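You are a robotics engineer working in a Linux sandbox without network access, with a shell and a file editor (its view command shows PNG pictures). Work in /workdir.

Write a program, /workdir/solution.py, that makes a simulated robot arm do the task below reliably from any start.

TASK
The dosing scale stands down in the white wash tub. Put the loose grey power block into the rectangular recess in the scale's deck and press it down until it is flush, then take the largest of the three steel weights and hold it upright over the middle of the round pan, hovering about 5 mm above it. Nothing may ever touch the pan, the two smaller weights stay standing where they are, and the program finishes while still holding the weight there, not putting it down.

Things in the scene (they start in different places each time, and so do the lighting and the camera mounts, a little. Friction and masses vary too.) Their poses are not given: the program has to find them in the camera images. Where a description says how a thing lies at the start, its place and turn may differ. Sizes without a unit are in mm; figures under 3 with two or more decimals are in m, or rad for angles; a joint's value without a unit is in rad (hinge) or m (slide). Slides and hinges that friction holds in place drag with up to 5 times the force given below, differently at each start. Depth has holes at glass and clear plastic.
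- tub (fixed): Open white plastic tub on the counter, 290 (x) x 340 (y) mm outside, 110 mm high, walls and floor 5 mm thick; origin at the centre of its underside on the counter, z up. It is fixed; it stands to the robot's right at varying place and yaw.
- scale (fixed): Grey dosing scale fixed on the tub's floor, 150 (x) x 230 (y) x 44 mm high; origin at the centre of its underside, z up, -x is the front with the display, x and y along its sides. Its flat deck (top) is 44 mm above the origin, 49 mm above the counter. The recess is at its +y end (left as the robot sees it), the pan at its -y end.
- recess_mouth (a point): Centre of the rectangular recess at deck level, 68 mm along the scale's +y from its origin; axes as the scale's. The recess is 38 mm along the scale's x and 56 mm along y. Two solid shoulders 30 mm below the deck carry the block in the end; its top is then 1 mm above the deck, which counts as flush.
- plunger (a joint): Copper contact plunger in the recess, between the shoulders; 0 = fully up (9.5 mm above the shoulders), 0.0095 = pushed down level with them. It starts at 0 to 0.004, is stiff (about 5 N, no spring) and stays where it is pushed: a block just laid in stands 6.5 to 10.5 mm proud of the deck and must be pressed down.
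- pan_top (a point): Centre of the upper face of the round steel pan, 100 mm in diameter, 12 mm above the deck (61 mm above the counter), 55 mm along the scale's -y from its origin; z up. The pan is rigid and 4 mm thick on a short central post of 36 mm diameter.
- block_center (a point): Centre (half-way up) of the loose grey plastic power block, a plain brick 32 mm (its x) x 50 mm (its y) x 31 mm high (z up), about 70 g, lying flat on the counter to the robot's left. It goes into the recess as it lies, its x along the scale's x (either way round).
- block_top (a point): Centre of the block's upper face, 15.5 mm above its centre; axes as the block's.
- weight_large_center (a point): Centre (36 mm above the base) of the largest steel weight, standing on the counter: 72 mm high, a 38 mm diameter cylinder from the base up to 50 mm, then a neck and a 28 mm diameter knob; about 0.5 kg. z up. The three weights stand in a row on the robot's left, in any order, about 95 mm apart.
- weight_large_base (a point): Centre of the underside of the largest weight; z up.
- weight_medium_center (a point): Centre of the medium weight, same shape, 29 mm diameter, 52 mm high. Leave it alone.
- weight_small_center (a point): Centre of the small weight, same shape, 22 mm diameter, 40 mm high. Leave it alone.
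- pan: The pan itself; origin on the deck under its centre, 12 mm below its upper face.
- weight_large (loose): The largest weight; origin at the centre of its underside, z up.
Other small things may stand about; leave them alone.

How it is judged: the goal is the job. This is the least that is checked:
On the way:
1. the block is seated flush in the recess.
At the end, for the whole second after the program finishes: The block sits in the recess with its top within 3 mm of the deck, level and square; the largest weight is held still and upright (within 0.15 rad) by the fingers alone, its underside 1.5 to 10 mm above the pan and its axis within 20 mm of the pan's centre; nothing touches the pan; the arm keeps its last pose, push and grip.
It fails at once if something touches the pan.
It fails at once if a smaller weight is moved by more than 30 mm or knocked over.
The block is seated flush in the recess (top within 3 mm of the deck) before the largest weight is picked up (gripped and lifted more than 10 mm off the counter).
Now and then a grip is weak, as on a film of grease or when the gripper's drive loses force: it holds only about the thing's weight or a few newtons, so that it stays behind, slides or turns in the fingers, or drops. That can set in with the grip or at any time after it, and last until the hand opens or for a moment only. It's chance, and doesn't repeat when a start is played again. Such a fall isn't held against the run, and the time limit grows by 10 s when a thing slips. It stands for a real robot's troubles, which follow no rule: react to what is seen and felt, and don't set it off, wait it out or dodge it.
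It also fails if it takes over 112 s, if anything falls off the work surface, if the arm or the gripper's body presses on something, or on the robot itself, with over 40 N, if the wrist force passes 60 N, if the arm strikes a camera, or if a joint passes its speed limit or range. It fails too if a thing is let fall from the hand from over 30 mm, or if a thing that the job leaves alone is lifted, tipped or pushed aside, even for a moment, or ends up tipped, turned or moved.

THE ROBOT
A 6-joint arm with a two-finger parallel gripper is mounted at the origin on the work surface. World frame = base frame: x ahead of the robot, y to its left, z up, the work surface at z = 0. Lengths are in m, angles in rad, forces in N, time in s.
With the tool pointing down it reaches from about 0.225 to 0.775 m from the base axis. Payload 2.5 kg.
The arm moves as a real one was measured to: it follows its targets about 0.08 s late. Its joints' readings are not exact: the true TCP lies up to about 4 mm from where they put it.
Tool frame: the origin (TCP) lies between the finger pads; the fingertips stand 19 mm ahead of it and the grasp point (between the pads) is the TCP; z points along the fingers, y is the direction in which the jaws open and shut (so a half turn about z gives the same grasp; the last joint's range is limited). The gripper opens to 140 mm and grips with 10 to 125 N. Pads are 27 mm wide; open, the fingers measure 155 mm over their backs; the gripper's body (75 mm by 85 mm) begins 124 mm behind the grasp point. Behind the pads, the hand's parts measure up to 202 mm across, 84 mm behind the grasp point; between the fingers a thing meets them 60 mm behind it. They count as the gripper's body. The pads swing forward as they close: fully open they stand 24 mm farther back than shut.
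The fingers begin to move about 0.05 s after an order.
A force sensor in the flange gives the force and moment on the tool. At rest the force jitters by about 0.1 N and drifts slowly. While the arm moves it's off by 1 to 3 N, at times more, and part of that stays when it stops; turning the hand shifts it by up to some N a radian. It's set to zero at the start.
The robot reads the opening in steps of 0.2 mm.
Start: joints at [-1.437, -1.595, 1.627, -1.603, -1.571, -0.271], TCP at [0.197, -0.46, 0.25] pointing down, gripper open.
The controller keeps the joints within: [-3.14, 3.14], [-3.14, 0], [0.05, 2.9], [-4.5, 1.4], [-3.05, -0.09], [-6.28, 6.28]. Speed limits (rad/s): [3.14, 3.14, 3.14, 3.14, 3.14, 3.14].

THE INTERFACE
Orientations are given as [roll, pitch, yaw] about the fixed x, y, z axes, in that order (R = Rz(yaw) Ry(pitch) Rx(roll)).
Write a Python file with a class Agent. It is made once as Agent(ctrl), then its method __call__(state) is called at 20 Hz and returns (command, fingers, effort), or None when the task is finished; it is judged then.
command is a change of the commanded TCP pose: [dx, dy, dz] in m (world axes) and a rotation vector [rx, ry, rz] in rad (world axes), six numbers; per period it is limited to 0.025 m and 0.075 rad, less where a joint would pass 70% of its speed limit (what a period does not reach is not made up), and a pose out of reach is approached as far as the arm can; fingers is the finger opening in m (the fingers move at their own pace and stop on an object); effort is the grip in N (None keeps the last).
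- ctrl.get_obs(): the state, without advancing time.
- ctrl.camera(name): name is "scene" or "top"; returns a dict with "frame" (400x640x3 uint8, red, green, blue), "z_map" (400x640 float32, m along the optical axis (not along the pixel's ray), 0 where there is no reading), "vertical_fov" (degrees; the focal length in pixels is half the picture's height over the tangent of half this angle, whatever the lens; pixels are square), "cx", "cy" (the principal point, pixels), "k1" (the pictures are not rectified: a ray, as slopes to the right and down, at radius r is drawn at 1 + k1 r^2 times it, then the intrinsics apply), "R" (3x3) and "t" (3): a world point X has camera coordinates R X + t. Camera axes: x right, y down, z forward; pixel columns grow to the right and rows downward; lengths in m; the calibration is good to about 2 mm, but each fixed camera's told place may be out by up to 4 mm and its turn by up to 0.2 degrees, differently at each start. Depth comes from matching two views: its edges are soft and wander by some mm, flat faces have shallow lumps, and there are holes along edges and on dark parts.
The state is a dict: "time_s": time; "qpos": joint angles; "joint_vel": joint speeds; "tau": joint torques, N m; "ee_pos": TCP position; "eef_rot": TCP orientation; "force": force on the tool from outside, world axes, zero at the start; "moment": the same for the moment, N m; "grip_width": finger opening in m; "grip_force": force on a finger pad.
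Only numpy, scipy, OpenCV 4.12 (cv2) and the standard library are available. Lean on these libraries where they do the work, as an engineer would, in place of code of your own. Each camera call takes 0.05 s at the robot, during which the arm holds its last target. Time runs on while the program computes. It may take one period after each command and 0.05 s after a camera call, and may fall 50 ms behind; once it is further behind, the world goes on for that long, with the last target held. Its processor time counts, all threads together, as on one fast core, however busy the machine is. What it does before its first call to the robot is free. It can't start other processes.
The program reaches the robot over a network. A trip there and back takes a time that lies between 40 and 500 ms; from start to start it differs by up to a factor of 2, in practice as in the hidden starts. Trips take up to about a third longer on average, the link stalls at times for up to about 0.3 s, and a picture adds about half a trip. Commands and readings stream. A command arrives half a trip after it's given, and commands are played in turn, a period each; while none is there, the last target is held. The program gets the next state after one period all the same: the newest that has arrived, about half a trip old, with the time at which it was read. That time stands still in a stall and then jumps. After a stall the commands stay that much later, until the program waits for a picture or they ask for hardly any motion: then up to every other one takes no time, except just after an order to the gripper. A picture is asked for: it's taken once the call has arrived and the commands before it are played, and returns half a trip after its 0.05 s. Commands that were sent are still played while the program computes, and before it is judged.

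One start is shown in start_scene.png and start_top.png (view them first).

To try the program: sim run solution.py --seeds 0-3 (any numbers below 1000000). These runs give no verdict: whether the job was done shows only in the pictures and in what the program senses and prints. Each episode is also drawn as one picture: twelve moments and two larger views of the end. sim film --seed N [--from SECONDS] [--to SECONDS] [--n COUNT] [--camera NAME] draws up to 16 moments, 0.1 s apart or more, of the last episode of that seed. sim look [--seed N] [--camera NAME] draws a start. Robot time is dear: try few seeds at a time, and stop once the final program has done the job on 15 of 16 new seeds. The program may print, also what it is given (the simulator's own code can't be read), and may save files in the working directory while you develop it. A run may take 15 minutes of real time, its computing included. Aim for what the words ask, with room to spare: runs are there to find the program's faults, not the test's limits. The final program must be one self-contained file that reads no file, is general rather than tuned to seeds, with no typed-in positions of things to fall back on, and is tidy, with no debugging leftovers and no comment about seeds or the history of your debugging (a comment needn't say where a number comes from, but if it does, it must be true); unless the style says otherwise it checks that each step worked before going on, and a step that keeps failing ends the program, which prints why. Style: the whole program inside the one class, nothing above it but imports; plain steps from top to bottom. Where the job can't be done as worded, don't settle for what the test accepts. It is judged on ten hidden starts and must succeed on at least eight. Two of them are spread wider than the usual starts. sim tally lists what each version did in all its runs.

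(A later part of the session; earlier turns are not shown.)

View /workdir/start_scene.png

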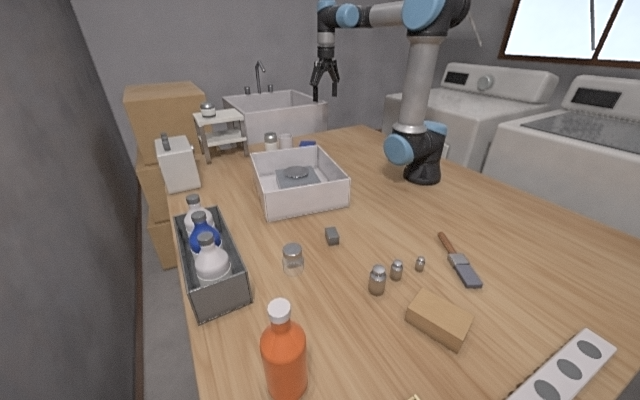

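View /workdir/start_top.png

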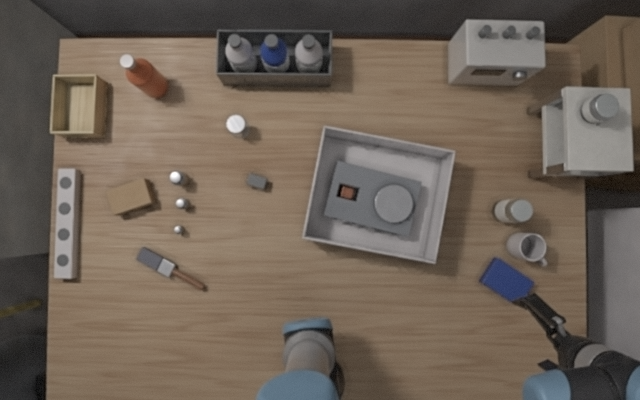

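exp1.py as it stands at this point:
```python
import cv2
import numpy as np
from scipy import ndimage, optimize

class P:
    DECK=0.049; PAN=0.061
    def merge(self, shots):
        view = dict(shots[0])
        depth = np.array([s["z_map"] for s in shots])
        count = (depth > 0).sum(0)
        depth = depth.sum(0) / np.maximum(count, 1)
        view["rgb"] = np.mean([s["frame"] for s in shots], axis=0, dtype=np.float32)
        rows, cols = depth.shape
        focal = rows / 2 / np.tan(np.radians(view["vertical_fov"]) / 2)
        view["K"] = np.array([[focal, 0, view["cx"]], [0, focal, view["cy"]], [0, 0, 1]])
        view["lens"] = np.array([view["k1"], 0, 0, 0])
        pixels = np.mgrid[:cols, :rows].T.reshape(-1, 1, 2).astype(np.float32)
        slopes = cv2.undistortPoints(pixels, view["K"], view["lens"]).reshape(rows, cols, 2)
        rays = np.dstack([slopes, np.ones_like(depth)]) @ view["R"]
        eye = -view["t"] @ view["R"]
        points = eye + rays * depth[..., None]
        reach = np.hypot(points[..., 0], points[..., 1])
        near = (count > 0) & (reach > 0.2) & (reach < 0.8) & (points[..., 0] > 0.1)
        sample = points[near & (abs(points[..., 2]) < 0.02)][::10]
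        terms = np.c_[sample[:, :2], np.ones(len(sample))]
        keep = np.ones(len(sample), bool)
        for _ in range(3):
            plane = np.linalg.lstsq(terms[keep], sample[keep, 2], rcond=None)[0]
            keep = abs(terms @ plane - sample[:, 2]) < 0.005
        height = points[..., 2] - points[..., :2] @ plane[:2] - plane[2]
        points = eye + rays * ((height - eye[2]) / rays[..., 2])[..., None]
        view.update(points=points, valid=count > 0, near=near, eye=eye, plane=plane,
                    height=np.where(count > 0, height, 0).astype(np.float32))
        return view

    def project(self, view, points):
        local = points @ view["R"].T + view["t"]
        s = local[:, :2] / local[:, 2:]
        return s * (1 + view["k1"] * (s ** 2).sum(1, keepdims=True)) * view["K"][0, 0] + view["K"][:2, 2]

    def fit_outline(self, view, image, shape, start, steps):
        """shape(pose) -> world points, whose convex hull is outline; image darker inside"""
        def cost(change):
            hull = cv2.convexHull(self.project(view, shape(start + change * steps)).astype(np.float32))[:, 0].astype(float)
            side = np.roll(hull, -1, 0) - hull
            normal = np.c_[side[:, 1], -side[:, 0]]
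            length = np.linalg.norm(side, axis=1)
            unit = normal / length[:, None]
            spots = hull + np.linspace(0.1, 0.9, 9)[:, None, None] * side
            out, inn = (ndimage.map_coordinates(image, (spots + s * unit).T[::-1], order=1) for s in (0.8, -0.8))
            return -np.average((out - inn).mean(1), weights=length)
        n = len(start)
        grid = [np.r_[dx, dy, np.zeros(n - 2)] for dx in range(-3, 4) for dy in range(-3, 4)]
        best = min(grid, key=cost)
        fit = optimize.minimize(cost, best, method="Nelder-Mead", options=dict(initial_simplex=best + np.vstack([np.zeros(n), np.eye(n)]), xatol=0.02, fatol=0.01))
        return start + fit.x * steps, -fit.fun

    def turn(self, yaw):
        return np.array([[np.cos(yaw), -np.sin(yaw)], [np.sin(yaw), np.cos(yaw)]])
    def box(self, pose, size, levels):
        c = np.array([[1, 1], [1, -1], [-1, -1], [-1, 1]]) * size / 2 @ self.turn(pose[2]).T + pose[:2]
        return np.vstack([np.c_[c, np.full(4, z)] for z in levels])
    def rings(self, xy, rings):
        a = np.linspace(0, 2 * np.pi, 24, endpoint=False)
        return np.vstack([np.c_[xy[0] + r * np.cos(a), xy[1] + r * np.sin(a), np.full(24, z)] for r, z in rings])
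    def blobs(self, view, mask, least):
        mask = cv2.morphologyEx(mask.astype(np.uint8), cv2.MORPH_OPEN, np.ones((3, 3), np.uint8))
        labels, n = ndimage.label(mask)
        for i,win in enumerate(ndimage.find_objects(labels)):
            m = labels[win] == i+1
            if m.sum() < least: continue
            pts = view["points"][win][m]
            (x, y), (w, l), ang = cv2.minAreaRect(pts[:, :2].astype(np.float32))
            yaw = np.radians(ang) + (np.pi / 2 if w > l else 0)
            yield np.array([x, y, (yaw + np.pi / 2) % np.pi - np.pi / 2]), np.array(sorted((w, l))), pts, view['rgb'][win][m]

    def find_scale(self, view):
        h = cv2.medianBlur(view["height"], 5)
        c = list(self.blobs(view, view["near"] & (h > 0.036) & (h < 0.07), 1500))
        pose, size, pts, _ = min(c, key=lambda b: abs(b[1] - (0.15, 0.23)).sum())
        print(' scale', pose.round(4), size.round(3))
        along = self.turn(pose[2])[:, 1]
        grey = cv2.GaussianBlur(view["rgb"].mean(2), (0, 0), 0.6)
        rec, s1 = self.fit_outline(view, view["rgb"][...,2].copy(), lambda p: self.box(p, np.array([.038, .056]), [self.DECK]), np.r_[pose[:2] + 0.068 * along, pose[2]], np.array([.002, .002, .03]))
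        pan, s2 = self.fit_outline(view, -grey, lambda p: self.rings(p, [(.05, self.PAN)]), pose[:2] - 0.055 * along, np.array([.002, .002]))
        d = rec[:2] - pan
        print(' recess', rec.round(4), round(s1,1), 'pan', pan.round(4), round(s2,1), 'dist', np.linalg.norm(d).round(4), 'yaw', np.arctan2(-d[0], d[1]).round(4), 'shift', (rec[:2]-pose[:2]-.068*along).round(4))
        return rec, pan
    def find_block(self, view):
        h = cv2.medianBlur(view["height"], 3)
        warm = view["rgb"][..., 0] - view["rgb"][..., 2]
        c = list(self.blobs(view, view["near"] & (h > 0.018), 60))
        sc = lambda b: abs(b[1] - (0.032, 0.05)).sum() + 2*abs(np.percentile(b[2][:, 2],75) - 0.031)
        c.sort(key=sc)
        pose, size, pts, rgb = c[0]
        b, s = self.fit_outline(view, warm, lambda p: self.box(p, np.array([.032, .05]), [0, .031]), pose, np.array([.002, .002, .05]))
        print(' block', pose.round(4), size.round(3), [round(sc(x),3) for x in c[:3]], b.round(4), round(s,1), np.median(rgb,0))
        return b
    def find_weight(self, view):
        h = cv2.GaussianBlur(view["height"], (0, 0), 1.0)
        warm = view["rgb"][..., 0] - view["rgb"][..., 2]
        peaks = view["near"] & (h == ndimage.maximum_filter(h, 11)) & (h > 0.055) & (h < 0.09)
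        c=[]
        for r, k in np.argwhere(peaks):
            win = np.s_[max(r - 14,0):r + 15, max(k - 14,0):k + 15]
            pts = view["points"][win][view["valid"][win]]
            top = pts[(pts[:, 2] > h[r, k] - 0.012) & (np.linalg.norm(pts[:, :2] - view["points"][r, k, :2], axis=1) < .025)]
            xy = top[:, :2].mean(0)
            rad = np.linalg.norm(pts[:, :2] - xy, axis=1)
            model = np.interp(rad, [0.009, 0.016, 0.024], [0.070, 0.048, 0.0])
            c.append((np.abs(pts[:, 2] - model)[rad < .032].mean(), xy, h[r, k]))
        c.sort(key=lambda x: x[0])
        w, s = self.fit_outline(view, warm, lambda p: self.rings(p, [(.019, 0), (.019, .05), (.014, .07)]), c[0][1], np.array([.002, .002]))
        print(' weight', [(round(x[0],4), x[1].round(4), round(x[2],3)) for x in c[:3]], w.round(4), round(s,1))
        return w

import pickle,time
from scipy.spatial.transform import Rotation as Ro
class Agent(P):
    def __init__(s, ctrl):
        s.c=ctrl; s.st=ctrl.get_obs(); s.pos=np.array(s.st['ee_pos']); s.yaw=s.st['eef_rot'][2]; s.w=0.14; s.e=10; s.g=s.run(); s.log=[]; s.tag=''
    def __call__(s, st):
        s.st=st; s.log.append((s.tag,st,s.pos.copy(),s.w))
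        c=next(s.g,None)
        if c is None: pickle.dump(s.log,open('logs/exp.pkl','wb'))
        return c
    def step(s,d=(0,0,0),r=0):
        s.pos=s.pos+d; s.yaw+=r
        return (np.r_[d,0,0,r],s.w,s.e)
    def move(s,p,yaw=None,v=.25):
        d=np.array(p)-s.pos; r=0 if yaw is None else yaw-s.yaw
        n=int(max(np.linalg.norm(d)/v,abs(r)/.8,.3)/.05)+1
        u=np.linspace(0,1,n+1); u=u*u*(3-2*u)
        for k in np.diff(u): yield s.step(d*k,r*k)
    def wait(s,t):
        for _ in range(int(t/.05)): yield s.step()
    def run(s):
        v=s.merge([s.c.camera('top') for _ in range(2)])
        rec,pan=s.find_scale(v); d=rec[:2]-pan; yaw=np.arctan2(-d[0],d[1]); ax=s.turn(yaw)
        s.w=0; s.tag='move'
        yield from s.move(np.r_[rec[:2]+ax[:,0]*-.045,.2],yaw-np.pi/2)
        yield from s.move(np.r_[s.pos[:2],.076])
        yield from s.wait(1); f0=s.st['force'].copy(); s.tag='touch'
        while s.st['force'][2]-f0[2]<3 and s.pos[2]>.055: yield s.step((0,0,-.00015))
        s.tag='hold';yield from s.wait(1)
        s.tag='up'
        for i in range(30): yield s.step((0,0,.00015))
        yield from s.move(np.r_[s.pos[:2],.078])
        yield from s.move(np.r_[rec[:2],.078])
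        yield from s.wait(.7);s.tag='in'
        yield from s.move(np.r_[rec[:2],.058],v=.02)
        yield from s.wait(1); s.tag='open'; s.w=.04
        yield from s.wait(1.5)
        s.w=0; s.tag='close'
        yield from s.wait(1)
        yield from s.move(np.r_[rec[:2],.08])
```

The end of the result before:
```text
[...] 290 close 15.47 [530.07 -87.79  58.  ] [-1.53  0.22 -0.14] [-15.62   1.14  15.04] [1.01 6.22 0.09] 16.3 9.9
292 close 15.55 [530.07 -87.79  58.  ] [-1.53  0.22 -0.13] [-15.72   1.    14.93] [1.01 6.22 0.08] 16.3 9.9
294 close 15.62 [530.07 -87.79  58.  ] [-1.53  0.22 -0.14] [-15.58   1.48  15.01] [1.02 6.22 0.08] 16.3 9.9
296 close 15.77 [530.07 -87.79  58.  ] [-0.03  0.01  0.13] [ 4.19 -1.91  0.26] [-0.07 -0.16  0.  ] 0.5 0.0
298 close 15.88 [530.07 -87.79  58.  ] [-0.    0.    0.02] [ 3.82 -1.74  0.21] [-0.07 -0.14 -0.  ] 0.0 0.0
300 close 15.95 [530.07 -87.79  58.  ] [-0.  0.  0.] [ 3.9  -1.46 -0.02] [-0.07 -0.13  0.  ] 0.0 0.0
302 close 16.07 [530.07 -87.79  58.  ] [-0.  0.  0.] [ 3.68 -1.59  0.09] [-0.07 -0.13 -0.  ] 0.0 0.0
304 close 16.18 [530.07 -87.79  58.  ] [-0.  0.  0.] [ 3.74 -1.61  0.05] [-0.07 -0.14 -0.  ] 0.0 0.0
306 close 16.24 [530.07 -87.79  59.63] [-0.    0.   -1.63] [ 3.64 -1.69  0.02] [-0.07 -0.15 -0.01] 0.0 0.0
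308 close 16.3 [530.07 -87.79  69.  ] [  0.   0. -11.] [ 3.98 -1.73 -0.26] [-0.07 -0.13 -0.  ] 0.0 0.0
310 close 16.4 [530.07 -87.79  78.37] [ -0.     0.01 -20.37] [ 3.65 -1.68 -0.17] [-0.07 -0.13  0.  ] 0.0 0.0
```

```bash
cd /workdir; python3 - <<'E'
s=open('exp1.py').read()
s=s[:s.index("        s.w=0; s.tag='move'")]+'''
        s.w=0
        yield from s.move(np.r_[rec[:2],.2],yaw-np.pi/2)
        yield from s.move(np.r_[rec[:2],.08])
        yield from s.move(np.r_[rec[:2],.06],v=.03)
        c=rec[:2].copy()
        for k,span in ((0,.038),(1,.056)):
            yield from s.move(np.r_[c,.06],yaw-np.pi/2+k*np.pi/2)
            for off in (0,0,.003,-.003):
                yield from s.move(np.r_[c+off*ax[:,k],.06]); yield from s.wait(.6)
                f0=s.st['force'].copy(); s.w=span; yield from s.wait(1.)
                f=(s.st['force']-f0); fa=f[:2]@ax[:,k]; w=s.st['grip_width']; play=span-.015-w
                est=s.st['ee_pos'][:2]@ax[:,k]+np.sign(fa)*play/2
                print(k,off,f.round(1),round(w,4),round(play,4),'e',round(est-rec[:2]@ax[:,k],4),s.st['grip_force'])
                if off==0: c+=(est-c@ax[:,k])*ax[:,k]
                s.w=0; yield from s.wait(.3)
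        yield from s.move(np.r_[c,.33])
        yield from s.move([.56,.44,.33],np.arctan2(.26,.32))
        for w in (0,.045,.065):
            s.w=w; yield from s.wait(1)
            cv2.imwrite(f'g{int(w*1000)}.png',s.c.camera('scene')['frame'][...,::-1])
        yield from s.move([.56,.44,.33],np.arctan2(.26,.32)-np.pi/2); yield from s.wait(.5)
        c=s.c.camera('scene'); cv2.imwrite('gs.png',c['frame'][...,::-1])
        v=s.merge([c]); print(s.project(v,np.array([[.56,.44,.33],[.56,.44,.311],[.56,.44,.38]])))
'''
open('exp2.py','w').write(s)
E
sim run exp2.py --seeds 1; python3 -c "
import cv2,numpy as np
cv2.imwrite('a.png',np.hstack([cv2.resize(cv2.convertScaleAbs(cv2.imread(f'g{n}.png')[0:240,220:420],alpha=1.6),None,fx=2.4,fy=2.4,interpolation=cv2.INTER_CUBIC) for n in (0,45,65,'s')]))"
```

View /workdir/a.png

```text
seed 1: ran (35.71 s, 0.12 s of it while the program computed)
  peaks (forces smoothed over 0.04 s; joint_speed as a share of its limit): {'wrist_N': 24.38, 'joint_speed': 0.37}
  printed:
     scale [ 0.5571 -0.0219  0.1586] [0.155 0.232]
     recess [0.544  0.0437 0.1589] 40.1 pan [ 0.5638 -0.0773] 25.9 dist 0.1226 yaw 0.1624 shift [-0.0024 -0.0016]
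    0 0 [-0.5  0.1 -0.7] 0.0239 -0.0009 e 0.0004 13.308708316180855
    0 0 [-3.4 -0.4  1.7] 0.0239 -0.0009 e 0.0005 13.997414937475696
    0 0.003 [-19.4  -2.5  13.4] 0.0214 0.0016 e 0.0011 10.088234518188983
    0 -0.003 [ 17.5   2.8 -13.3] 0.0235 -0.0005 e -0.001 9.210407837348384
    1 0 [  6.9 -17.6 -10. ] 0.0306 0.0104 e -0.0078 9.159561255946755
    1 0 [ 2.2 -5.6 -3.9] 0.0416 -0.0006 e -0.0083 9.877732068125624
    1 0.003 [  6.7 -16.8 -11. ] 0.0412 -0.0002 e -0.0077 8.822891340823844
    1 -0.003 [-1.  11.4 -0.3] 0.0416 -0.0006 e -0.0099 11.498859698767774
    [[417.01800176 171.9194238 ]
     [414.590679   183.21237656]
     [424.01130926 139.40461014]]
seed 1 drawn, picture: /workdir/pics/film_8_1.png
1 run
```

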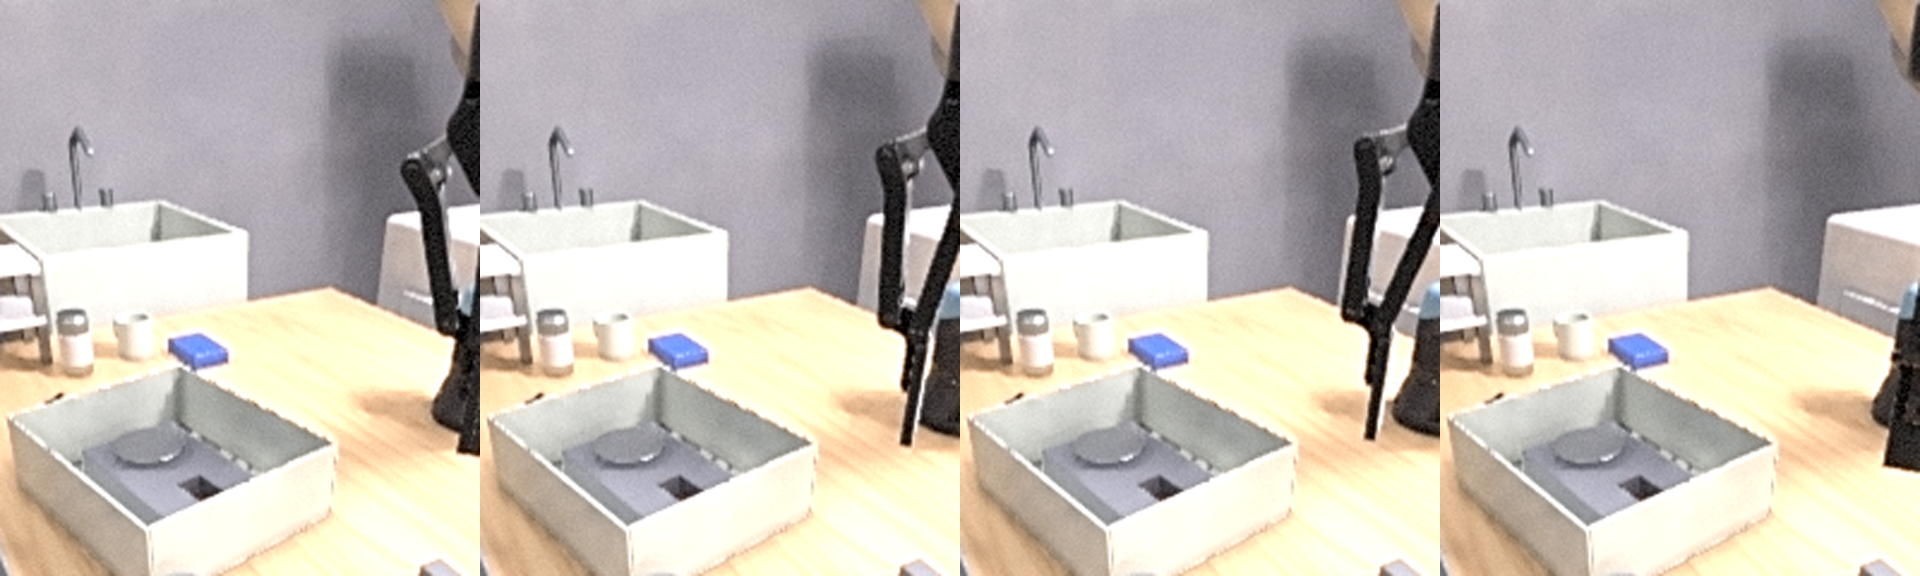

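```bash
cd /workdir; python3 -c "
import cv2,numpy as np
cv2.imwrite('a.png',np.hstack([cv2.resize(cv2.convertScaleAbs(cv2.imread(f'g{n}.png')[40:200,370:480],alpha=1.6),None,fx=5,fy=5,interpolation=cv2.INTER_CUBIC) for n in (45,65,'s')]))"
```

View /workdir/a.png

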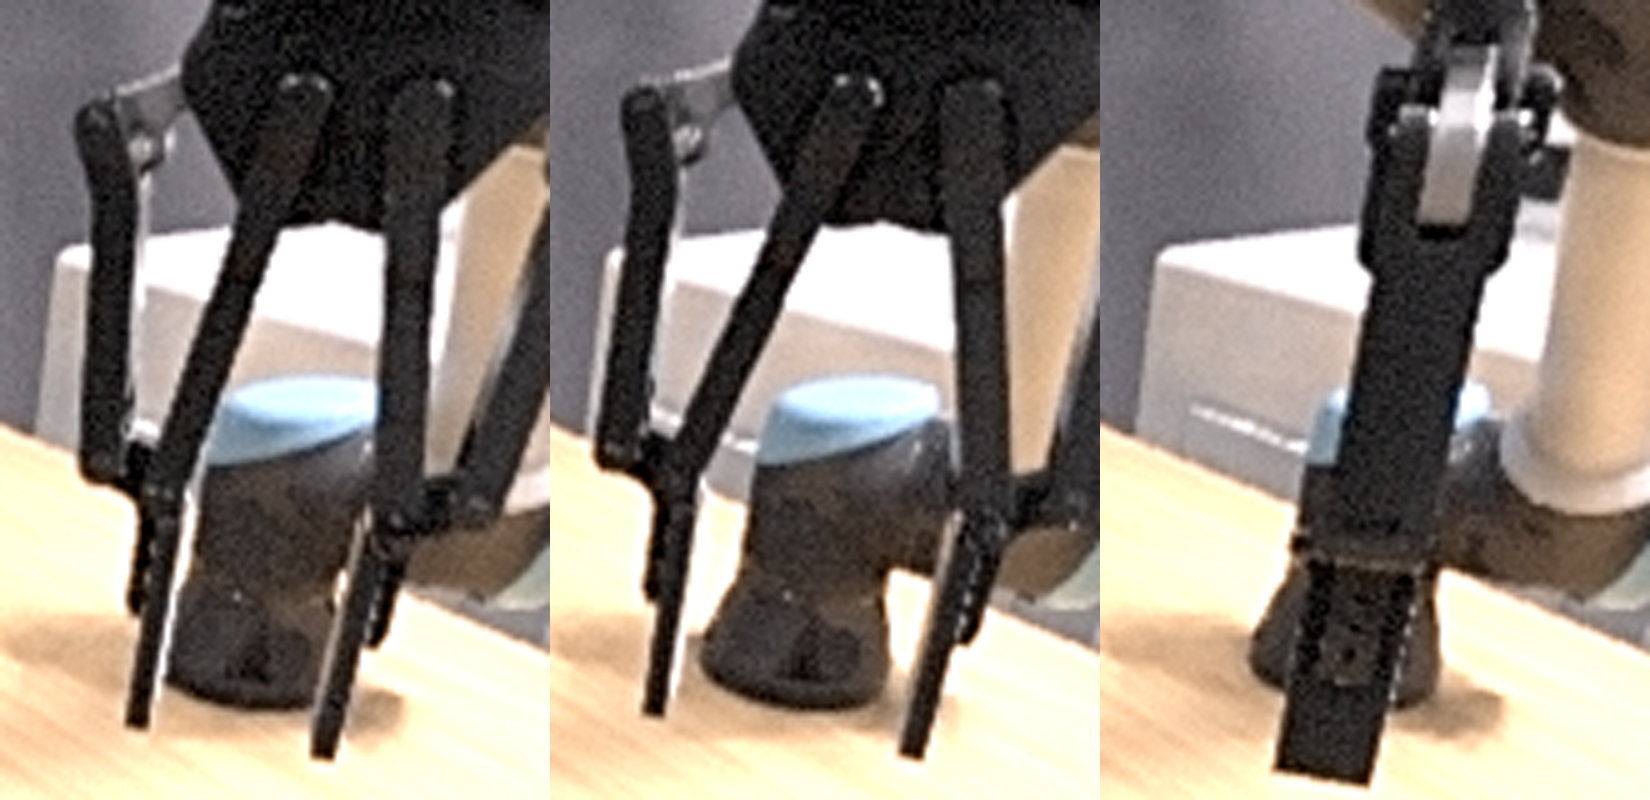

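```bash
cd /workdir; cat > solution.py <<'E'
import cv2
import numpy as np
from scipy import ndimage, optimize


class Agent:
    """Seats the power block in the scale, then holds the largest weight over the pan.

    The top camera finds things. Its frame and the arm's disagree by more than the recess allows,
    so the fingertips first gauge the scale, and that offset corrects all that the camera saw.
    Methods that move the robot are generators, which yield one command per period.
    Lengths are in m. Heights of the hand are those of the fingertips. A pose is (x, y, yaw).
    """

    PERIOD = 0.05
    TIP = 0.019                     # fingertips ahead of the TCP
    FINGER = 0.0065                 # thickness of a fingertip, less its give when it gauges
    TRAVEL = 0.17                   # height at which the hand clears the tub
    PARK = (0.28, 0.0)              # the arm hides nothing from the top camera here
    DECK, PAN = 0.049, 0.061        # heights above the counter
    RECESS = np.array([0.038, 0.056])
    RECESS_Y, PAN_Y = 0.068, -0.055
    BLOCK = np.array([0.032, 0.050])
    BLOCK_HEIGHT, FLUSH = 0.031, 0.001
    BLOCK_GRIP = 0.012              # how much of the block's height the pads cover
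    WEIGHT_WIDTH = 0.038
    WEIGHT_RINGS = ((0.019, 0.0), (0.019, 0.050), (0.014, 0.070))   # radius, height
    WEIGHT_BELOW = 0.012            # how far the weight's underside hangs below the fingertips
    HOVER = 0.005
    TRIES = 4

    def __init__(self, ctrl):
        self.ctrl = ctrl
        self.state = ctrl.get_obs()
        self.target = self.tip()
        self.jaw = self.state["eef_rot"][2] - np.pi / 2     # heading along which the jaws open
        self.opening, self.effort = self.state["grip_width"], 10.0
        self.offset = np.zeros(3)                           # arm's frame minus camera's frame
        self.stiffness = 25000.0                            # N/m, until it has been measured
        self.steps = self.run()

    def __call__(self, state):
        self.state = state
        try:
            return next(self.steps, None)
        except RuntimeError as reason:
            print(f"Stopped at {state['time_s']:.1f} s: {reason}")
            return None

    # ------------------------------------------------------------------ the job

    def run(self):
        view = self.look()
        self.recess, self.pan = self.find_scale(view)
        block = self.find_block(view)
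        weight = self.find_weight(view)

        yield from self.gauge_deck()
        yield from self.gauge_recess()

        yield from self.lay_in_block(view, block)
        yield from self.press_block()

        yield from self.hover_weight(view, weight)
        self.say("the block is flush and the weight hovers over the pan")

    def gauge_deck(self):
        """Touch the deck beside the recess to learn its height and the arm's stiffness."""
        beside = self.recess[:2] + self.turn(self.recess[2]) @ (-0.045, 0)
        self.opening = 0.0
        yield from self.travel(beside, self.recess[2])
        yield from self.lower(self.DECK + 0.006)
        unloaded = yield from self.feel()
        if not (yield from self.push(self.DECK - 0.008, stop=3, most=22)):
            raise RuntimeError("the deck is not where the camera saw it")
        yield from self.pause(0.9)
        load = (yield from self.feel())[2] - unloaded[2]
        self.offset[2] = self.tip()[2] - self.DECK
        self.say(f"stiffness {load / (self.tip()[2] - self.target[2]):.0f} load {load:.1f}")
        yield from self.lift(self.DECK + 0.006)

    def gauge_recess(self):
        """Spread the fingertips in the recess along each axis: they stall on the nearer wall."""
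        yield from self.move(self.spot(self.recess, self.DECK + 0.006))
        yield from self.settle()
        yield from self.enter(self.DECK + 0.002, self.DECK - 0.007, "the fingertips")
        for axis, span in enumerate(self.RECESS):
            along = self.turn(self.recess[2])[:, axis]
            for _ in range(self.TRIES):
                yield from self.move(self.spot(self.recess, self.DECK - 0.007),
                                     self.recess[2] + axis * np.pi / 2)
                yield from self.settle()
                free = yield from self.feel()
                yield from self.fingers(span, 10)
                thrust = ((yield from self.feel()) - free)[:2] @ along
                play = max(span - 2 * self.FINGER - self.state["grip_width"], 0)
                middle = self.tip()[:2] + along * np.clip(thrust / 15, -1, 1) * play / 2
                error = (middle - self.target[:2]) @ along
                self.offset[:2] += error * along
                self.say(f"gauge {axis} thrust {thrust:.1f} play {play:.4f} error {error:.4f}")
                yield from self.fingers(0.0)
                if abs(error) < 0.006:
                    break
            else:
                raise RuntimeError("the recess could not be gauged")
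        self.say(f"arm minus camera: {np.round(self.offset * 1000, 1)} mm")

    def lay_in_block(self, view, block):
        level = self.BLOCK_HEIGHT - self.BLOCK_GRIP
        outline = self.box(block, self.BLOCK, (0, self.BLOCK_HEIGHT))
        room = [self.room(view, outline, block[:2], block[2] + axis * np.pi / 2,
                          self.BLOCK[axis] + 0.014, level) for axis in (0, 1)]
        axis = int(room[0] < 0.005 and room[1] > room[0])
        self.say(f"block {block} room {room}")
        yield from self.grasp(block, block[2] + axis * np.pi / 2, self.BLOCK[axis], level, 15)
        yield from self.travel(self.recess, self.recess[2] + axis * np.pi / 2)
        yield from self.lower(self.DECK + level + 0.003)
        if not self.holds(self.BLOCK[axis]):
            raise RuntimeError("block lost")
        yield from self.enter(self.DECK + level - 0.002, self.DECK + 0.002, "the block")
        yield from self.fingers(self.BLOCK[axis] + 0.01)
        yield from self.lift(self.DECK + 0.014)
        yield from self.settle()

    def press_block(self):
        yield from self.fingers(0.0, 10)
        if self.state["grip_width"] > 0.005:
            raise RuntimeError("the block stands on the rim")
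        yield from self.move(self.spot(self.recess, self.DECK + 0.012))
        yield from self.settle()
        free = yield from self.feel()
        yield from self.push(self.DECK - 0.0002, stop=34, most=38)
        yield from self.pause(0.3)
        load = (yield from self.feel())[2] - free[2]
        proud = self.tip()[2] - self.offset[2] - self.DECK
        self.say(f"block top {proud * 1000:.1f} mm above the deck under {load:.0f} N")
        if load < 5 or proud > 0.002:
            raise RuntimeError("not flush")

    def hover_weight(self, view, weight):
        outline = self.rings(weight, self.WEIGHT_RINGS)
        headings = self.recess[2] + np.radians(np.arange(-90, 90, 10))
        room = [self.room(view, outline, weight, jaw, self.WEIGHT_WIDTH + 0.018, self.WEIGHT_BELOW)
                for jaw in headings]
        jaw = headings[np.argmax(np.minimum(room, 0.02) - 0.001 * abs(headings - self.recess[2]))]
        self.say(f"weight {weight} room {np.round(room, 3)}")
        yield from self.grasp(weight, jaw, self.WEIGHT_WIDTH, self.WEIGHT_BELOW, 18)
        yield from self.travel(self.recess, self.recess[2])
        rest = self.DECK + self.FLUSH + self.WEIGHT_BELOW
        yield from self.lower(rest + 0.045)
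        yield from self.move(self.spot(self.recess, rest + 0.003), speed=0.04)
        yield from self.settle()
        touched = yield from self.push(rest - 0.005, stop=7, most=20)
        contact = self.tip()[2] - self.offset[2]
        self.say(f"touched {touched} at {contact - rest:.4f} width {self.state['grip_width']}")
        hover = contact - self.FLUSH - self.DECK + self.PAN + self.HOVER
        yield from self.lift(hover + 0.01)
        yield from self.move(self.spot(self.pan, hover + 0.01), speed=0.15)
        yield from self.move(self.spot(self.pan, hover), speed=0.03)
        yield from self.settle()

    # ------------------------------------------------------------------ moving and feeling

    def say(self, text):
        print(f"{self.state['time_s']:5.1f} s  {text}")

    def tip(self):
        return np.asarray(self.state["ee_pos"]) - (0, 0, self.TIP)

    def spot(self, place, height):
        """The arm's coordinates of a place that the camera saw."""
        return np.r_[place[:2], height] + self.offset

    def holds(self, width):
        return abs(self.state["grip_width"] - width) < 0.003

    def command(self, shift=(0, 0, 0), spin=0.0):
        self.target = self.target + shift
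        self.jaw += spin
        return np.r_[shift, 0, 0, spin], self.opening, self.effort

    def pause(self, seconds):
        end = self.state["time_s"] + seconds
        while self.state["time_s"] < end:
            yield self.command()

    def move(self, goal, jaw=None, speed=0.25):
        """Send a smooth straight move, turning the jaws the shorter way."""
        shift = goal - self.target
        spin = 0.0 if jaw is None else self.half_turn(jaw - self.jaw)
        distance = np.linalg.norm(shift)
        seconds = max(distance / speed, abs(spin) / 0.9, np.sqrt(distance * 4), self.PERIOD)
        phase = np.linspace(0, 1, int(np.ceil(seconds / self.PERIOD)) + 1)
        for share in np.diff(phase ** 2 * (3 - 2 * phase)):
            yield self.command(shift * share, spin * share)

    def settle(self):
        """Wait until the readings show the arm at rest on its target. Returns whether it got there."""
        end = self.state["time_s"] + 1.5
        while self.state["time_s"] < end:
            askew = self.half_turn(self.state["eef_rot"][2] - np.pi / 2 - self.jaw)
            if np.linalg.norm(self.tip() - self.target) < 0.0002 and abs(askew) < 0.003:
                return True
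            yield self.command()
        return False

    def lift(self, height, speed=0.25):
        yield from self.move(np.r_[self.target[:2], height + self.offset[2]], speed=speed)

    def lower(self, height):
        yield from self.lift(height, speed=0.15)
        return (yield from self.settle())

    def travel(self, place, jaw):
        if self.target[2] < self.TRAVEL:
            yield from self.lift(self.TRAVEL)
        yield from self.move(self.spot(place, self.TRAVEL), jaw)

    def feel(self):
        """The mean force on the tool over a few periods."""
        forces = []
        for _ in range(4):
            yield self.command()
            forces.append(self.state["force"])
        return np.mean(forces, axis=0)

    def fingers(self, opening, effort=None):
        """Order an opening and wait until the fingers have reached it or stalled."""
        self.opening, self.effort = opening, effort or self.effort
        first = width = self.state["grip_width"]
        since = start = self.state["time_s"]
        while self.state["time_s"] < start + 2 and abs(width - opening) > 0.0006:
            yield self.command()
            if abs(self.state["grip_width"] - width) > 0.0003:
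                width, since = self.state["grip_width"], self.state["time_s"]
            elif abs(width - first) > 0.002 and self.state["time_s"] > since + 0.15:
                break

    def push(self, height, stop, most):
        """Go down to a height, or until the force has risen by `stop`. Returns whether it rose.

        The target never leads the last reading by more than the arm yields under the force `most`,
        so a late or stalled link cannot drive it harder than that.
        """
        free = (yield from self.feel())[2]
        floor = height + self.offset[2]
        end = self.state["time_s"] + 15
        arrived = None
        while self.state["time_s"] < end:
            if self.state["force"][2] - free > stop:
                return True
            goal = max(floor, self.tip()[2] - most / self.stiffness, self.target[2] - 0.0003)
            yield self.command((0, 0, min(goal - self.target[2], 0)))
            if self.target[2] < floor + 1e-6:
                end = min(end, self.state["time_s"] + 1.0)
                if self.tip()[2] < floor + 0.0002:
                    break
        return False

    def enter(self, inside, bottom, what):
        if (yield from self.push(inside, stop=4, most=28)):
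            raise RuntimeError(f"{what} met the rim")
        yield from self.lift(bottom, speed=0.02)
        yield from self.settle()

    def grasp(self, place, jaw, width, height, effort):
        self.opening = width + 0.016
        yield from self.travel(place, jaw)
        yield from self.lower(height)
        yield from self.fingers(0.0, effort)
        self.say(f"gripped {self.state['grip_width']}")
        return self.holds(width)

    # ------------------------------------------------------------------ seeing

    def look(self):
        """Average two pictures from the top camera and give each pixel a point above the counter."""
        shots = [self.ctrl.camera("top") for _ in range(2)]
        view = dict(shots[0], rgb=np.mean([s["frame"] for s in shots], axis=0, dtype=np.float32))
        readings = sum((s["z_map"] > 0).astype(int) for s in shots)
        depth = sum(s["z_map"] for s in shots) / np.maximum(readings, 1)
        rows, cols = depth.shape
        focal = rows / 2 / np.tan(np.radians(view["vertical_fov"]) / 2)
        view["K"] = np.array([[focal, 0, view["cx"]], [0, focal, view["cy"]], [0, 0, 1]])
        view["lens"] = np.array([view["k1"], 0, 0, 0])
        pixels = np.mgrid[:cols, :rows].T.reshape(-1, 1, 2).astype(np.float32)
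        slopes = cv2.undistortPoints(pixels, view["K"], view["lens"]).reshape(rows, cols, 2)
        rays = np.dstack([slopes, np.ones_like(depth)]) @ view["R"]
        eye = -view["t"] @ view["R"]
        points = eye + rays * depth[..., None]
        reach = np.hypot(points[..., 0], points[..., 1])
        view["near"] = (readings > 0) & (reach > 0.2) & (reach < 0.82) & (points[..., 0] > 0.1)

        # Depth is biased, so heights are counted from a plane fitted to the counter.
        counter = points[view["near"] & (abs(points[..., 2]) < 0.02)][::10]
        terms = np.c_[counter[:, :2], np.ones(len(counter))]
        flat = np.ones(len(counter), bool)
        for _ in range(3):
            plane = np.linalg.lstsq(terms[flat], counter[flat, 2], rcond=None)[0]
            flat = abs(terms @ plane - counter[:, 2]) < 0.005
        height = np.where(readings > 0, points[..., 2] - points[..., :2] @ plane[:2] - plane[2], 0)
        view["height"] = height.astype(np.float32)
        view["points"] = eye + rays * ((height - eye[2]) / rays[..., 2])[..., None]
        return view

    def find_scale(self, view):
        """The pose of the recess and the centre of the pan."""
        height = cv2.medianBlur(view["height"], 5)
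        patches = self.patches(view, (height > 0.036) & (height < 0.07), least=1500)
        scale = self.best([(abs(size - (0.15, 0.23)).sum(), pose) for pose, size, _ in patches],
                          0.04, "the scale")
        along = self.turn(scale[2])[:, 1]
        recess = self.fit(view, view["rgb"][..., 2], scale + np.r_[self.RECESS_Y * along, 0],
                          lambda pose: self.box(pose, self.RECESS, [self.DECK]))
        pan = self.fit(view, -view["rgb"].mean(axis=2), scale[:2] + self.PAN_Y * along,
                       lambda place: self.rings(place, [(0.05, self.PAN)]))
        dx, dy = recess[:2] - pan
        recess[2] = np.arctan2(-dx, dy)
        return recess, pan

    def find_block(self, view):
        height = cv2.medianBlur(view["height"], 3)
        found = []
        for pose, size, mask in self.patches(view, height > 0.018, least=60):
            top = np.percentile(height[mask], 75)
            colour = np.median(view["rgb"][mask], axis=0)
            misfit = abs(size - self.BLOCK).sum() + 2 * abs(top - self.BLOCK_HEIGHT)
            found.append((misfit + 0.03 * np.ptp(colour) / colour.max(), (pose, colour)))
        pose, colour = self.best(found, 0.035, "the block")
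        unlike = np.linalg.norm(view["rgb"] - colour, axis=2)
        return self.fit(view, np.minimum(unlike, 40), pose,
                        lambda pose: self.box(pose, self.BLOCK, [self.BLOCK_HEIGHT]))

    def find_weight(self, view):
        height = cv2.GaussianBlur(view["height"], (0, 0), 1.0)
        peaks = view["near"] & (height == ndimage.maximum_filter(height, 11))
        points = view["points"][view["near"]]
        found = []
        for peak in view["points"][peaks & (height > 0.06) & (height < 0.085)]:
            close = points[abs(points[:, :2] - peak[:2]).max(axis=1) < 0.04]
            knob = (close[:, 2] > 0.058) & (np.linalg.norm(close[:, :2] - peak[:2], axis=1) < 0.025)
            if knob.any():
                place = close[knob, :2].mean(axis=0)
                radius = np.linalg.norm(close[:, :2] - place, axis=1)
                blurred = np.interp(radius, (0.009, 0.016, 0.024), (0.070, 0.048, 0.0))
                found.append((abs(close[:, 2] - blurred)[radius < 0.032].mean(), place))
        place = self.best(found, 0.015, "the largest weight")
        warmth = view["rgb"][..., 0] - view["rgb"][..., 2]
        return (place + self.fit(view, warmth, place, lambda p: self.rings(p, self.WEIGHT_RINGS))) / 2

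    def room(self, view, outline, place, jaw, opening, height):
        """The gap between the open hand at a grasp and all that stands around the thing."""
        own = np.zeros(view["height"].shape, np.uint8)
        cv2.fillConvexPoly(own, self.hull(view, outline).round().astype(np.int32), 1)
        own = cv2.dilate(own, cv2.getStructuringElement(cv2.MORPH_ELLIPSE, (7, 7)))
        others = view["points"][(own == 0) & (cv2.medianBlur(view["height"], 3) > height - 0.004)]
        local = abs((others[:, :2] - place[:2]) @ self.turn(jaw))
        above = others[:, 2] - height
        back = np.interp(above, (0.025, 0.03, 0.057, 0.062, 0.15), (0.008, 0.014, 0.014, 0.034, 0.05))
        side = np.interp(above, (0.057, 0.062, 0.13, 0.14), (0.014, 0.019, 0.019, 0.043))
        return np.maximum(local[:, 0] - opening / 2 - back, local[:, 1] - side).min(initial=1.0)

    def patches(self, view, mask, least):
        """Pose (long side along y), size and pixels of each connected part of a mask."""
        labels, _ = ndimage.label(ndimage.binary_opening(mask & view["near"], np.ones((3, 3))))
        for label in np.flatnonzero(np.bincount(labels.ravel())[1:] >= least) + 1:
            part = labels == label
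            centre, size, angle = cv2.minAreaRect(view["points"][part][:, :2].astype(np.float32))
            yaw = self.half_turn(np.radians(angle) + (size[0] > size[1]) * np.pi / 2)
            yield np.r_[centre, yaw], np.sort(size), part

    def fit(self, view, image, start, shape):
        """Refine a place or pose until the image rises most across the shape's outline, outwards."""
        unit = np.array([0.002, 0.002, 0.04])[:len(start)]

        def cost(change):
            corners = self.hull(view, shape(start + change * unit))
            sides = np.roll(corners, -1, axis=0) - corners
            lengths = np.linalg.norm(sides, axis=1)
            outward = sides[:, ::-1] * (1, -1) / lengths[:, None]
            spots = corners + np.linspace(0.1, 0.9, 9)[:, None, None] * sides
            outer, inner = (ndimage.map_coordinates(image, (spots + step * outward).T[::-1], order=1)
                            for step in (0.8, -0.8))
            return np.average((inner - outer).mean(axis=1), weights=lengths)

        grid = [np.array([x, y, 0][:len(start)]) for x in range(-3, 4) for y in range(-3, 4)]
        simplex = min(grid, key=cost) + np.vstack([np.zeros(len(start)), np.eye(len(start))])
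        result = optimize.minimize(cost, simplex[0], method="Nelder-Mead",
                                   options=dict(initial_simplex=simplex, xatol=0.02, fatol=0.01))
        return start + result.x * unit

    @staticmethod
    def best(found, limit, name):
        misfit, thing = min(found, key=lambda pair: pair[0], default=(np.inf, None))
        if misfit > limit:
            raise RuntimeError(f"{name} is not to be seen")
        return thing

    # ------------------------------------------------------------------ geometry

    @staticmethod
    def hull(view, points):
        """The outline that a convex body makes in the picture."""
        pixels, _ = cv2.projectPoints(points, cv2.Rodrigues(view["R"])[0], view["t"],
                                      view["K"], view["lens"])
        return cv2.convexHull(pixels.astype(np.float32))[:, 0].astype(float)

    def box(self, pose, size, heights):
        corners = np.array([(1, 1), (1, -1), (-1, -1), (-1, 1)]) * size / 2
        corners = corners @ self.turn(pose[2]).T + pose[:2]
        return np.array([(x, y, z) for x, y in corners for z in heights])

    @staticmethod
    def rings(place, rings):
        angles = np.linspace(0, 2 * np.pi, 24, endpoint=False)
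        return np.array([(place[0] + r * np.cos(a), place[1] + r * np.sin(a), z)
                         for r, z in rings for a in angles])

    @staticmethod
    def turn(yaw):
        return np.array([(np.cos(yaw), -np.sin(yaw)), (np.sin(yaw), np.cos(yaw))])

    @staticmethod
    def half_turn(angle):
        """The same heading, give or take half a turn, that is nearest to zero."""
        return (angle + np.pi / 2) % np.pi - np.pi / 2
E
cat > wrap.txt <<'E'

import pickle as _pk, time as _t
_Base = Agent
class _Ctrl:
    def __init__(s, c): s.c=c; s.shots=[]
    def get_obs(s): return s.c.get_obs()
    def camera(s, n):
        r=s.c.camera(n); s.shots.append((n, s.c.get_obs()['time_s'], r)); return r
class Agent(_Base):
    def __init__(s, ctrl):
        s.log=[]; s.extra={}; super().__init__(_Ctrl(ctrl))
    def where(s):
        g=s.steps; n=[]
        while g is not None and getattr(g,'gi_frame',None): n.append(g.gi_code.co_name); g=g.gi_yieldfrom
        return '/'.join(n[1:])
    def __call__(s, st):
        c=super().__call__(st)
        s.log.append((s.where(), st, s.target.copy(), s.opening))
        if c is None:
            s.extra['scene']=s.ctrl.c.camera('scene'); s.extra['top']=s.ctrl.c.camera('top')
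            name='logs/%d.pkl'%(int(_t.time()*1000)%10**8)
            _pk.dump(dict(log=s.log, shots=s.ctrl.shots, extra=s.extra, recess=getattr(s,'recess',None), offset=s.offset), open(name,'wb')); print(name)
        return c
E
cat > offl.py <<'E'
import pickle,glob,sys,numpy as np,cv2,time
from solution import Agent
class C:
    def __init__(s,shots): s.s=list(shots)
    def get_obs(s): return dict(ee_pos=np.zeros(3),eef_rot=np.zeros(3),grip_width=.14,time_s=0)
    def camera(s,n): return s.s.pop(0)
def starts():
    for f in sorted(glob.glob('data/*.pkl')): yield f,pickle.load(open(f,'rb'))['top']
    for f in sorted(glob.glob('logs/[0-9]*.pkl')): yield f,[r for n,t,r in pickle.load(open(f,'rb'))['shots'] if n=='top']
def crop(a,v,pts,r=16,k=6):
    uv=a.hull(v,pts); o=uv.mean(0).astype(int)-r
    im=cv2.resize(np.clip(v['rgb'][o[1]:o[1]+2*r,o[0]:o[0]+2*r,::-1]*1.3,0,255).astype(np.uint8),None,fx=k,fy=k,interpolation=cv2.INTER_CUBIC)
    cv2.polylines(im,[(((uv-o+.5)*k-.5)*16).astype(np.int32)],True,(0,255,0),1,cv2.LINE_AA,4); return im
if __name__=='__main__':
    T=[]
    for f,sh in starts():
        a=Agent(C(sh)); v=a.look(); r,p=a.find_scale(v); b=a.find_block(v); print(f,r.round(4),b.round(4))
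        T.append(crop(a,v,a.box(b,a.BLOCK,[.031]),k=8))
    cv2.imwrite('a.png',np.hstack(T[:6]))
E
python3 offl.py; cat solution.py wrap.txt > dev.py; sim run dev.py --seeds 0-1
```

View /workdir/a.png

```text
data/1799216124154.pkl [ 0.5664 -0.1888 -0.0474] [ 0.5403  0.1093 -0.051 ]
data/1799216124289.pkl [ 0.6174 -0.1295 -0.2769] [ 0.5832  0.175  -0.1591]
data/1799216125527.pkl [ 0.5301 -0.0878 -0.1415] [0.5368 0.1988 0.7602]
data/1799216125698.pkl [0.544  0.0438 0.1626] [ 0.3744  0.3085 -0.0676]
data/1799216142739.pkl [ 0.668  -0.2067 -0.2567] [ 0.4758  0.1487 -0.415 ]
data/1799216145806.pkl [ 0.5849 -0.1084 -0.208 ] [ 0.5372  0.2902 -0.0677]
seed 0: ran (61.16 s, 0.18 s of it while the program computed)
  peaks (forces smoothed over 0.04 s; joint_speed as a share of its limit): {'wrist_N': 24.84, 'joint_speed': 0.49}
  printed:
     10.0 s  stiffness 23759 load 17.5
     15.3 s  gauge 0 thrust -19.4 play 0.0087 error -0.0059
     19.4 s  gauge 1 thrust -18.0 play 0.0028 error -0.0038
     20.0 s  arm minus camera: [-6.4 -3.  -1.1] mm
     20.0 s  block [0.53733738 0.1982801  0.78193246] room [np.float64(0.0693593034875458), np.float64(0.07490198348920453)]
     24.3 s  gripped 0.03105
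     41.3 s  block top 1.0 mm above the deck under 19 N
     41.3 s  weight [0.48224645 0.42113074] room [0.018 0.014 0.014 0.018 0.027 0.034 0.039 0.042 0.041 0.041 0.038 0.033
     0.024 0.017 0.014 0.017 0.019 0.019]
     46.4 s  gripped 0.0368
     55.5 s  touched True at 0.0000 width 0.0368
     58.6 s  the block is flush and the weight hovers over the pan
    logs/16947817.pkl
seed 1: ran (63.15 s, 0.33 s of it while the program computed)
  peaks (forces smoothed over 0.04 s; joint_speed as a share of its limit): {'wrist_N': 21.15, 'joint_speed': 0.42}
  printed:
     10.5 s  stiffness 22686 load 16.8
     15.8 s  gauge 0 thrust -0.2 play 0.0011 error -0.0001
     19.7 s  gauge 1 thrust -18.7 play 0.0124 error -0.0088
     22.4 s  gauge 1 thrust -1.1 play 0.0011 error -0.0002
     23.1 s  arm minus camera: [ 1.4 -8.9 -1.1] mm
     23.1 s  block [ 0.37430514  0.30863302 -0.07390992] room [np.float64(0.01755834333093193), np.float64(0.03455834333093193)]
     27.6 s  gripped 0.03151
     44.8 s  block top 1.0 mm above the deck under 17 N
     44.8 s  weight [0.57610472 0.37879752] room [0.014 0.012 0.016 0.018 0.018 0.016 0.013 0.015 0.019 0.027 0.033 0.038
     0.04  0.04  0.038 0.034 0.026 0.018]
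     49.1 s  gripped 0.0368
     57.7 s  touched True at -0.0003 width 0.0368
     60.7 s  the block is flush and the weight hovers over the pan
    logs/16954648.pkl
seed 0 drawn, picture: /workdir/pics/film_10_0.png
seed 1 drawn, picture: /workdir/pics/film_10_1.png
2 run
```

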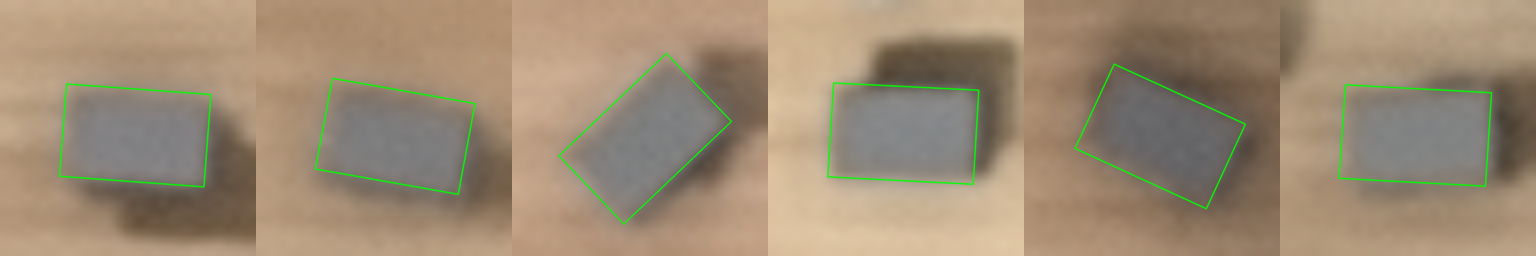

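View /workdir/pics/film_10_1.png

```bash
cd /workdir; cat > o2.py <<'E'
from offl import *
T=[]
for f,sh in list(starts())[:6]:
    a=Agent(C(sh)); v=a.look(); b=a.find_block(v); pts=a.box(b,a.BLOCK,[.031])
    uv=a.hull(v,pts); o=uv.mean(0).astype(int)-16
    y=cv2.cvtColor(v['rgb']/255,cv2.COLOR_RGB2YCrCb); col=[]
    for ch in (y[...,0],y[...,1],-y[...,2],v['height']):
        p=ch[o[1]:o[1]+32,o[0]:o[0]+32]; p=cv2.normalize(p,None,0,255,cv2.NORM_MINMAX).astype(np.uint8)
        im=cv2.cvtColor(cv2.resize(p,None,fx=8,fy=8,interpolation=cv2.INTER_NEAREST),cv2.COLOR_GRAY2BGR)
        cv2.polylines(im,[(((uv-o+.5)*8-.5)*16).astype(np.int32)],True,(0,255,0),1,cv2.LINE_AA,4); col.append(im)
    T.append(np.vstack(col))
cv2.imwrite('a.png',np.hstack(T))
E
python3 o2.py
```

View /workdir/a.png

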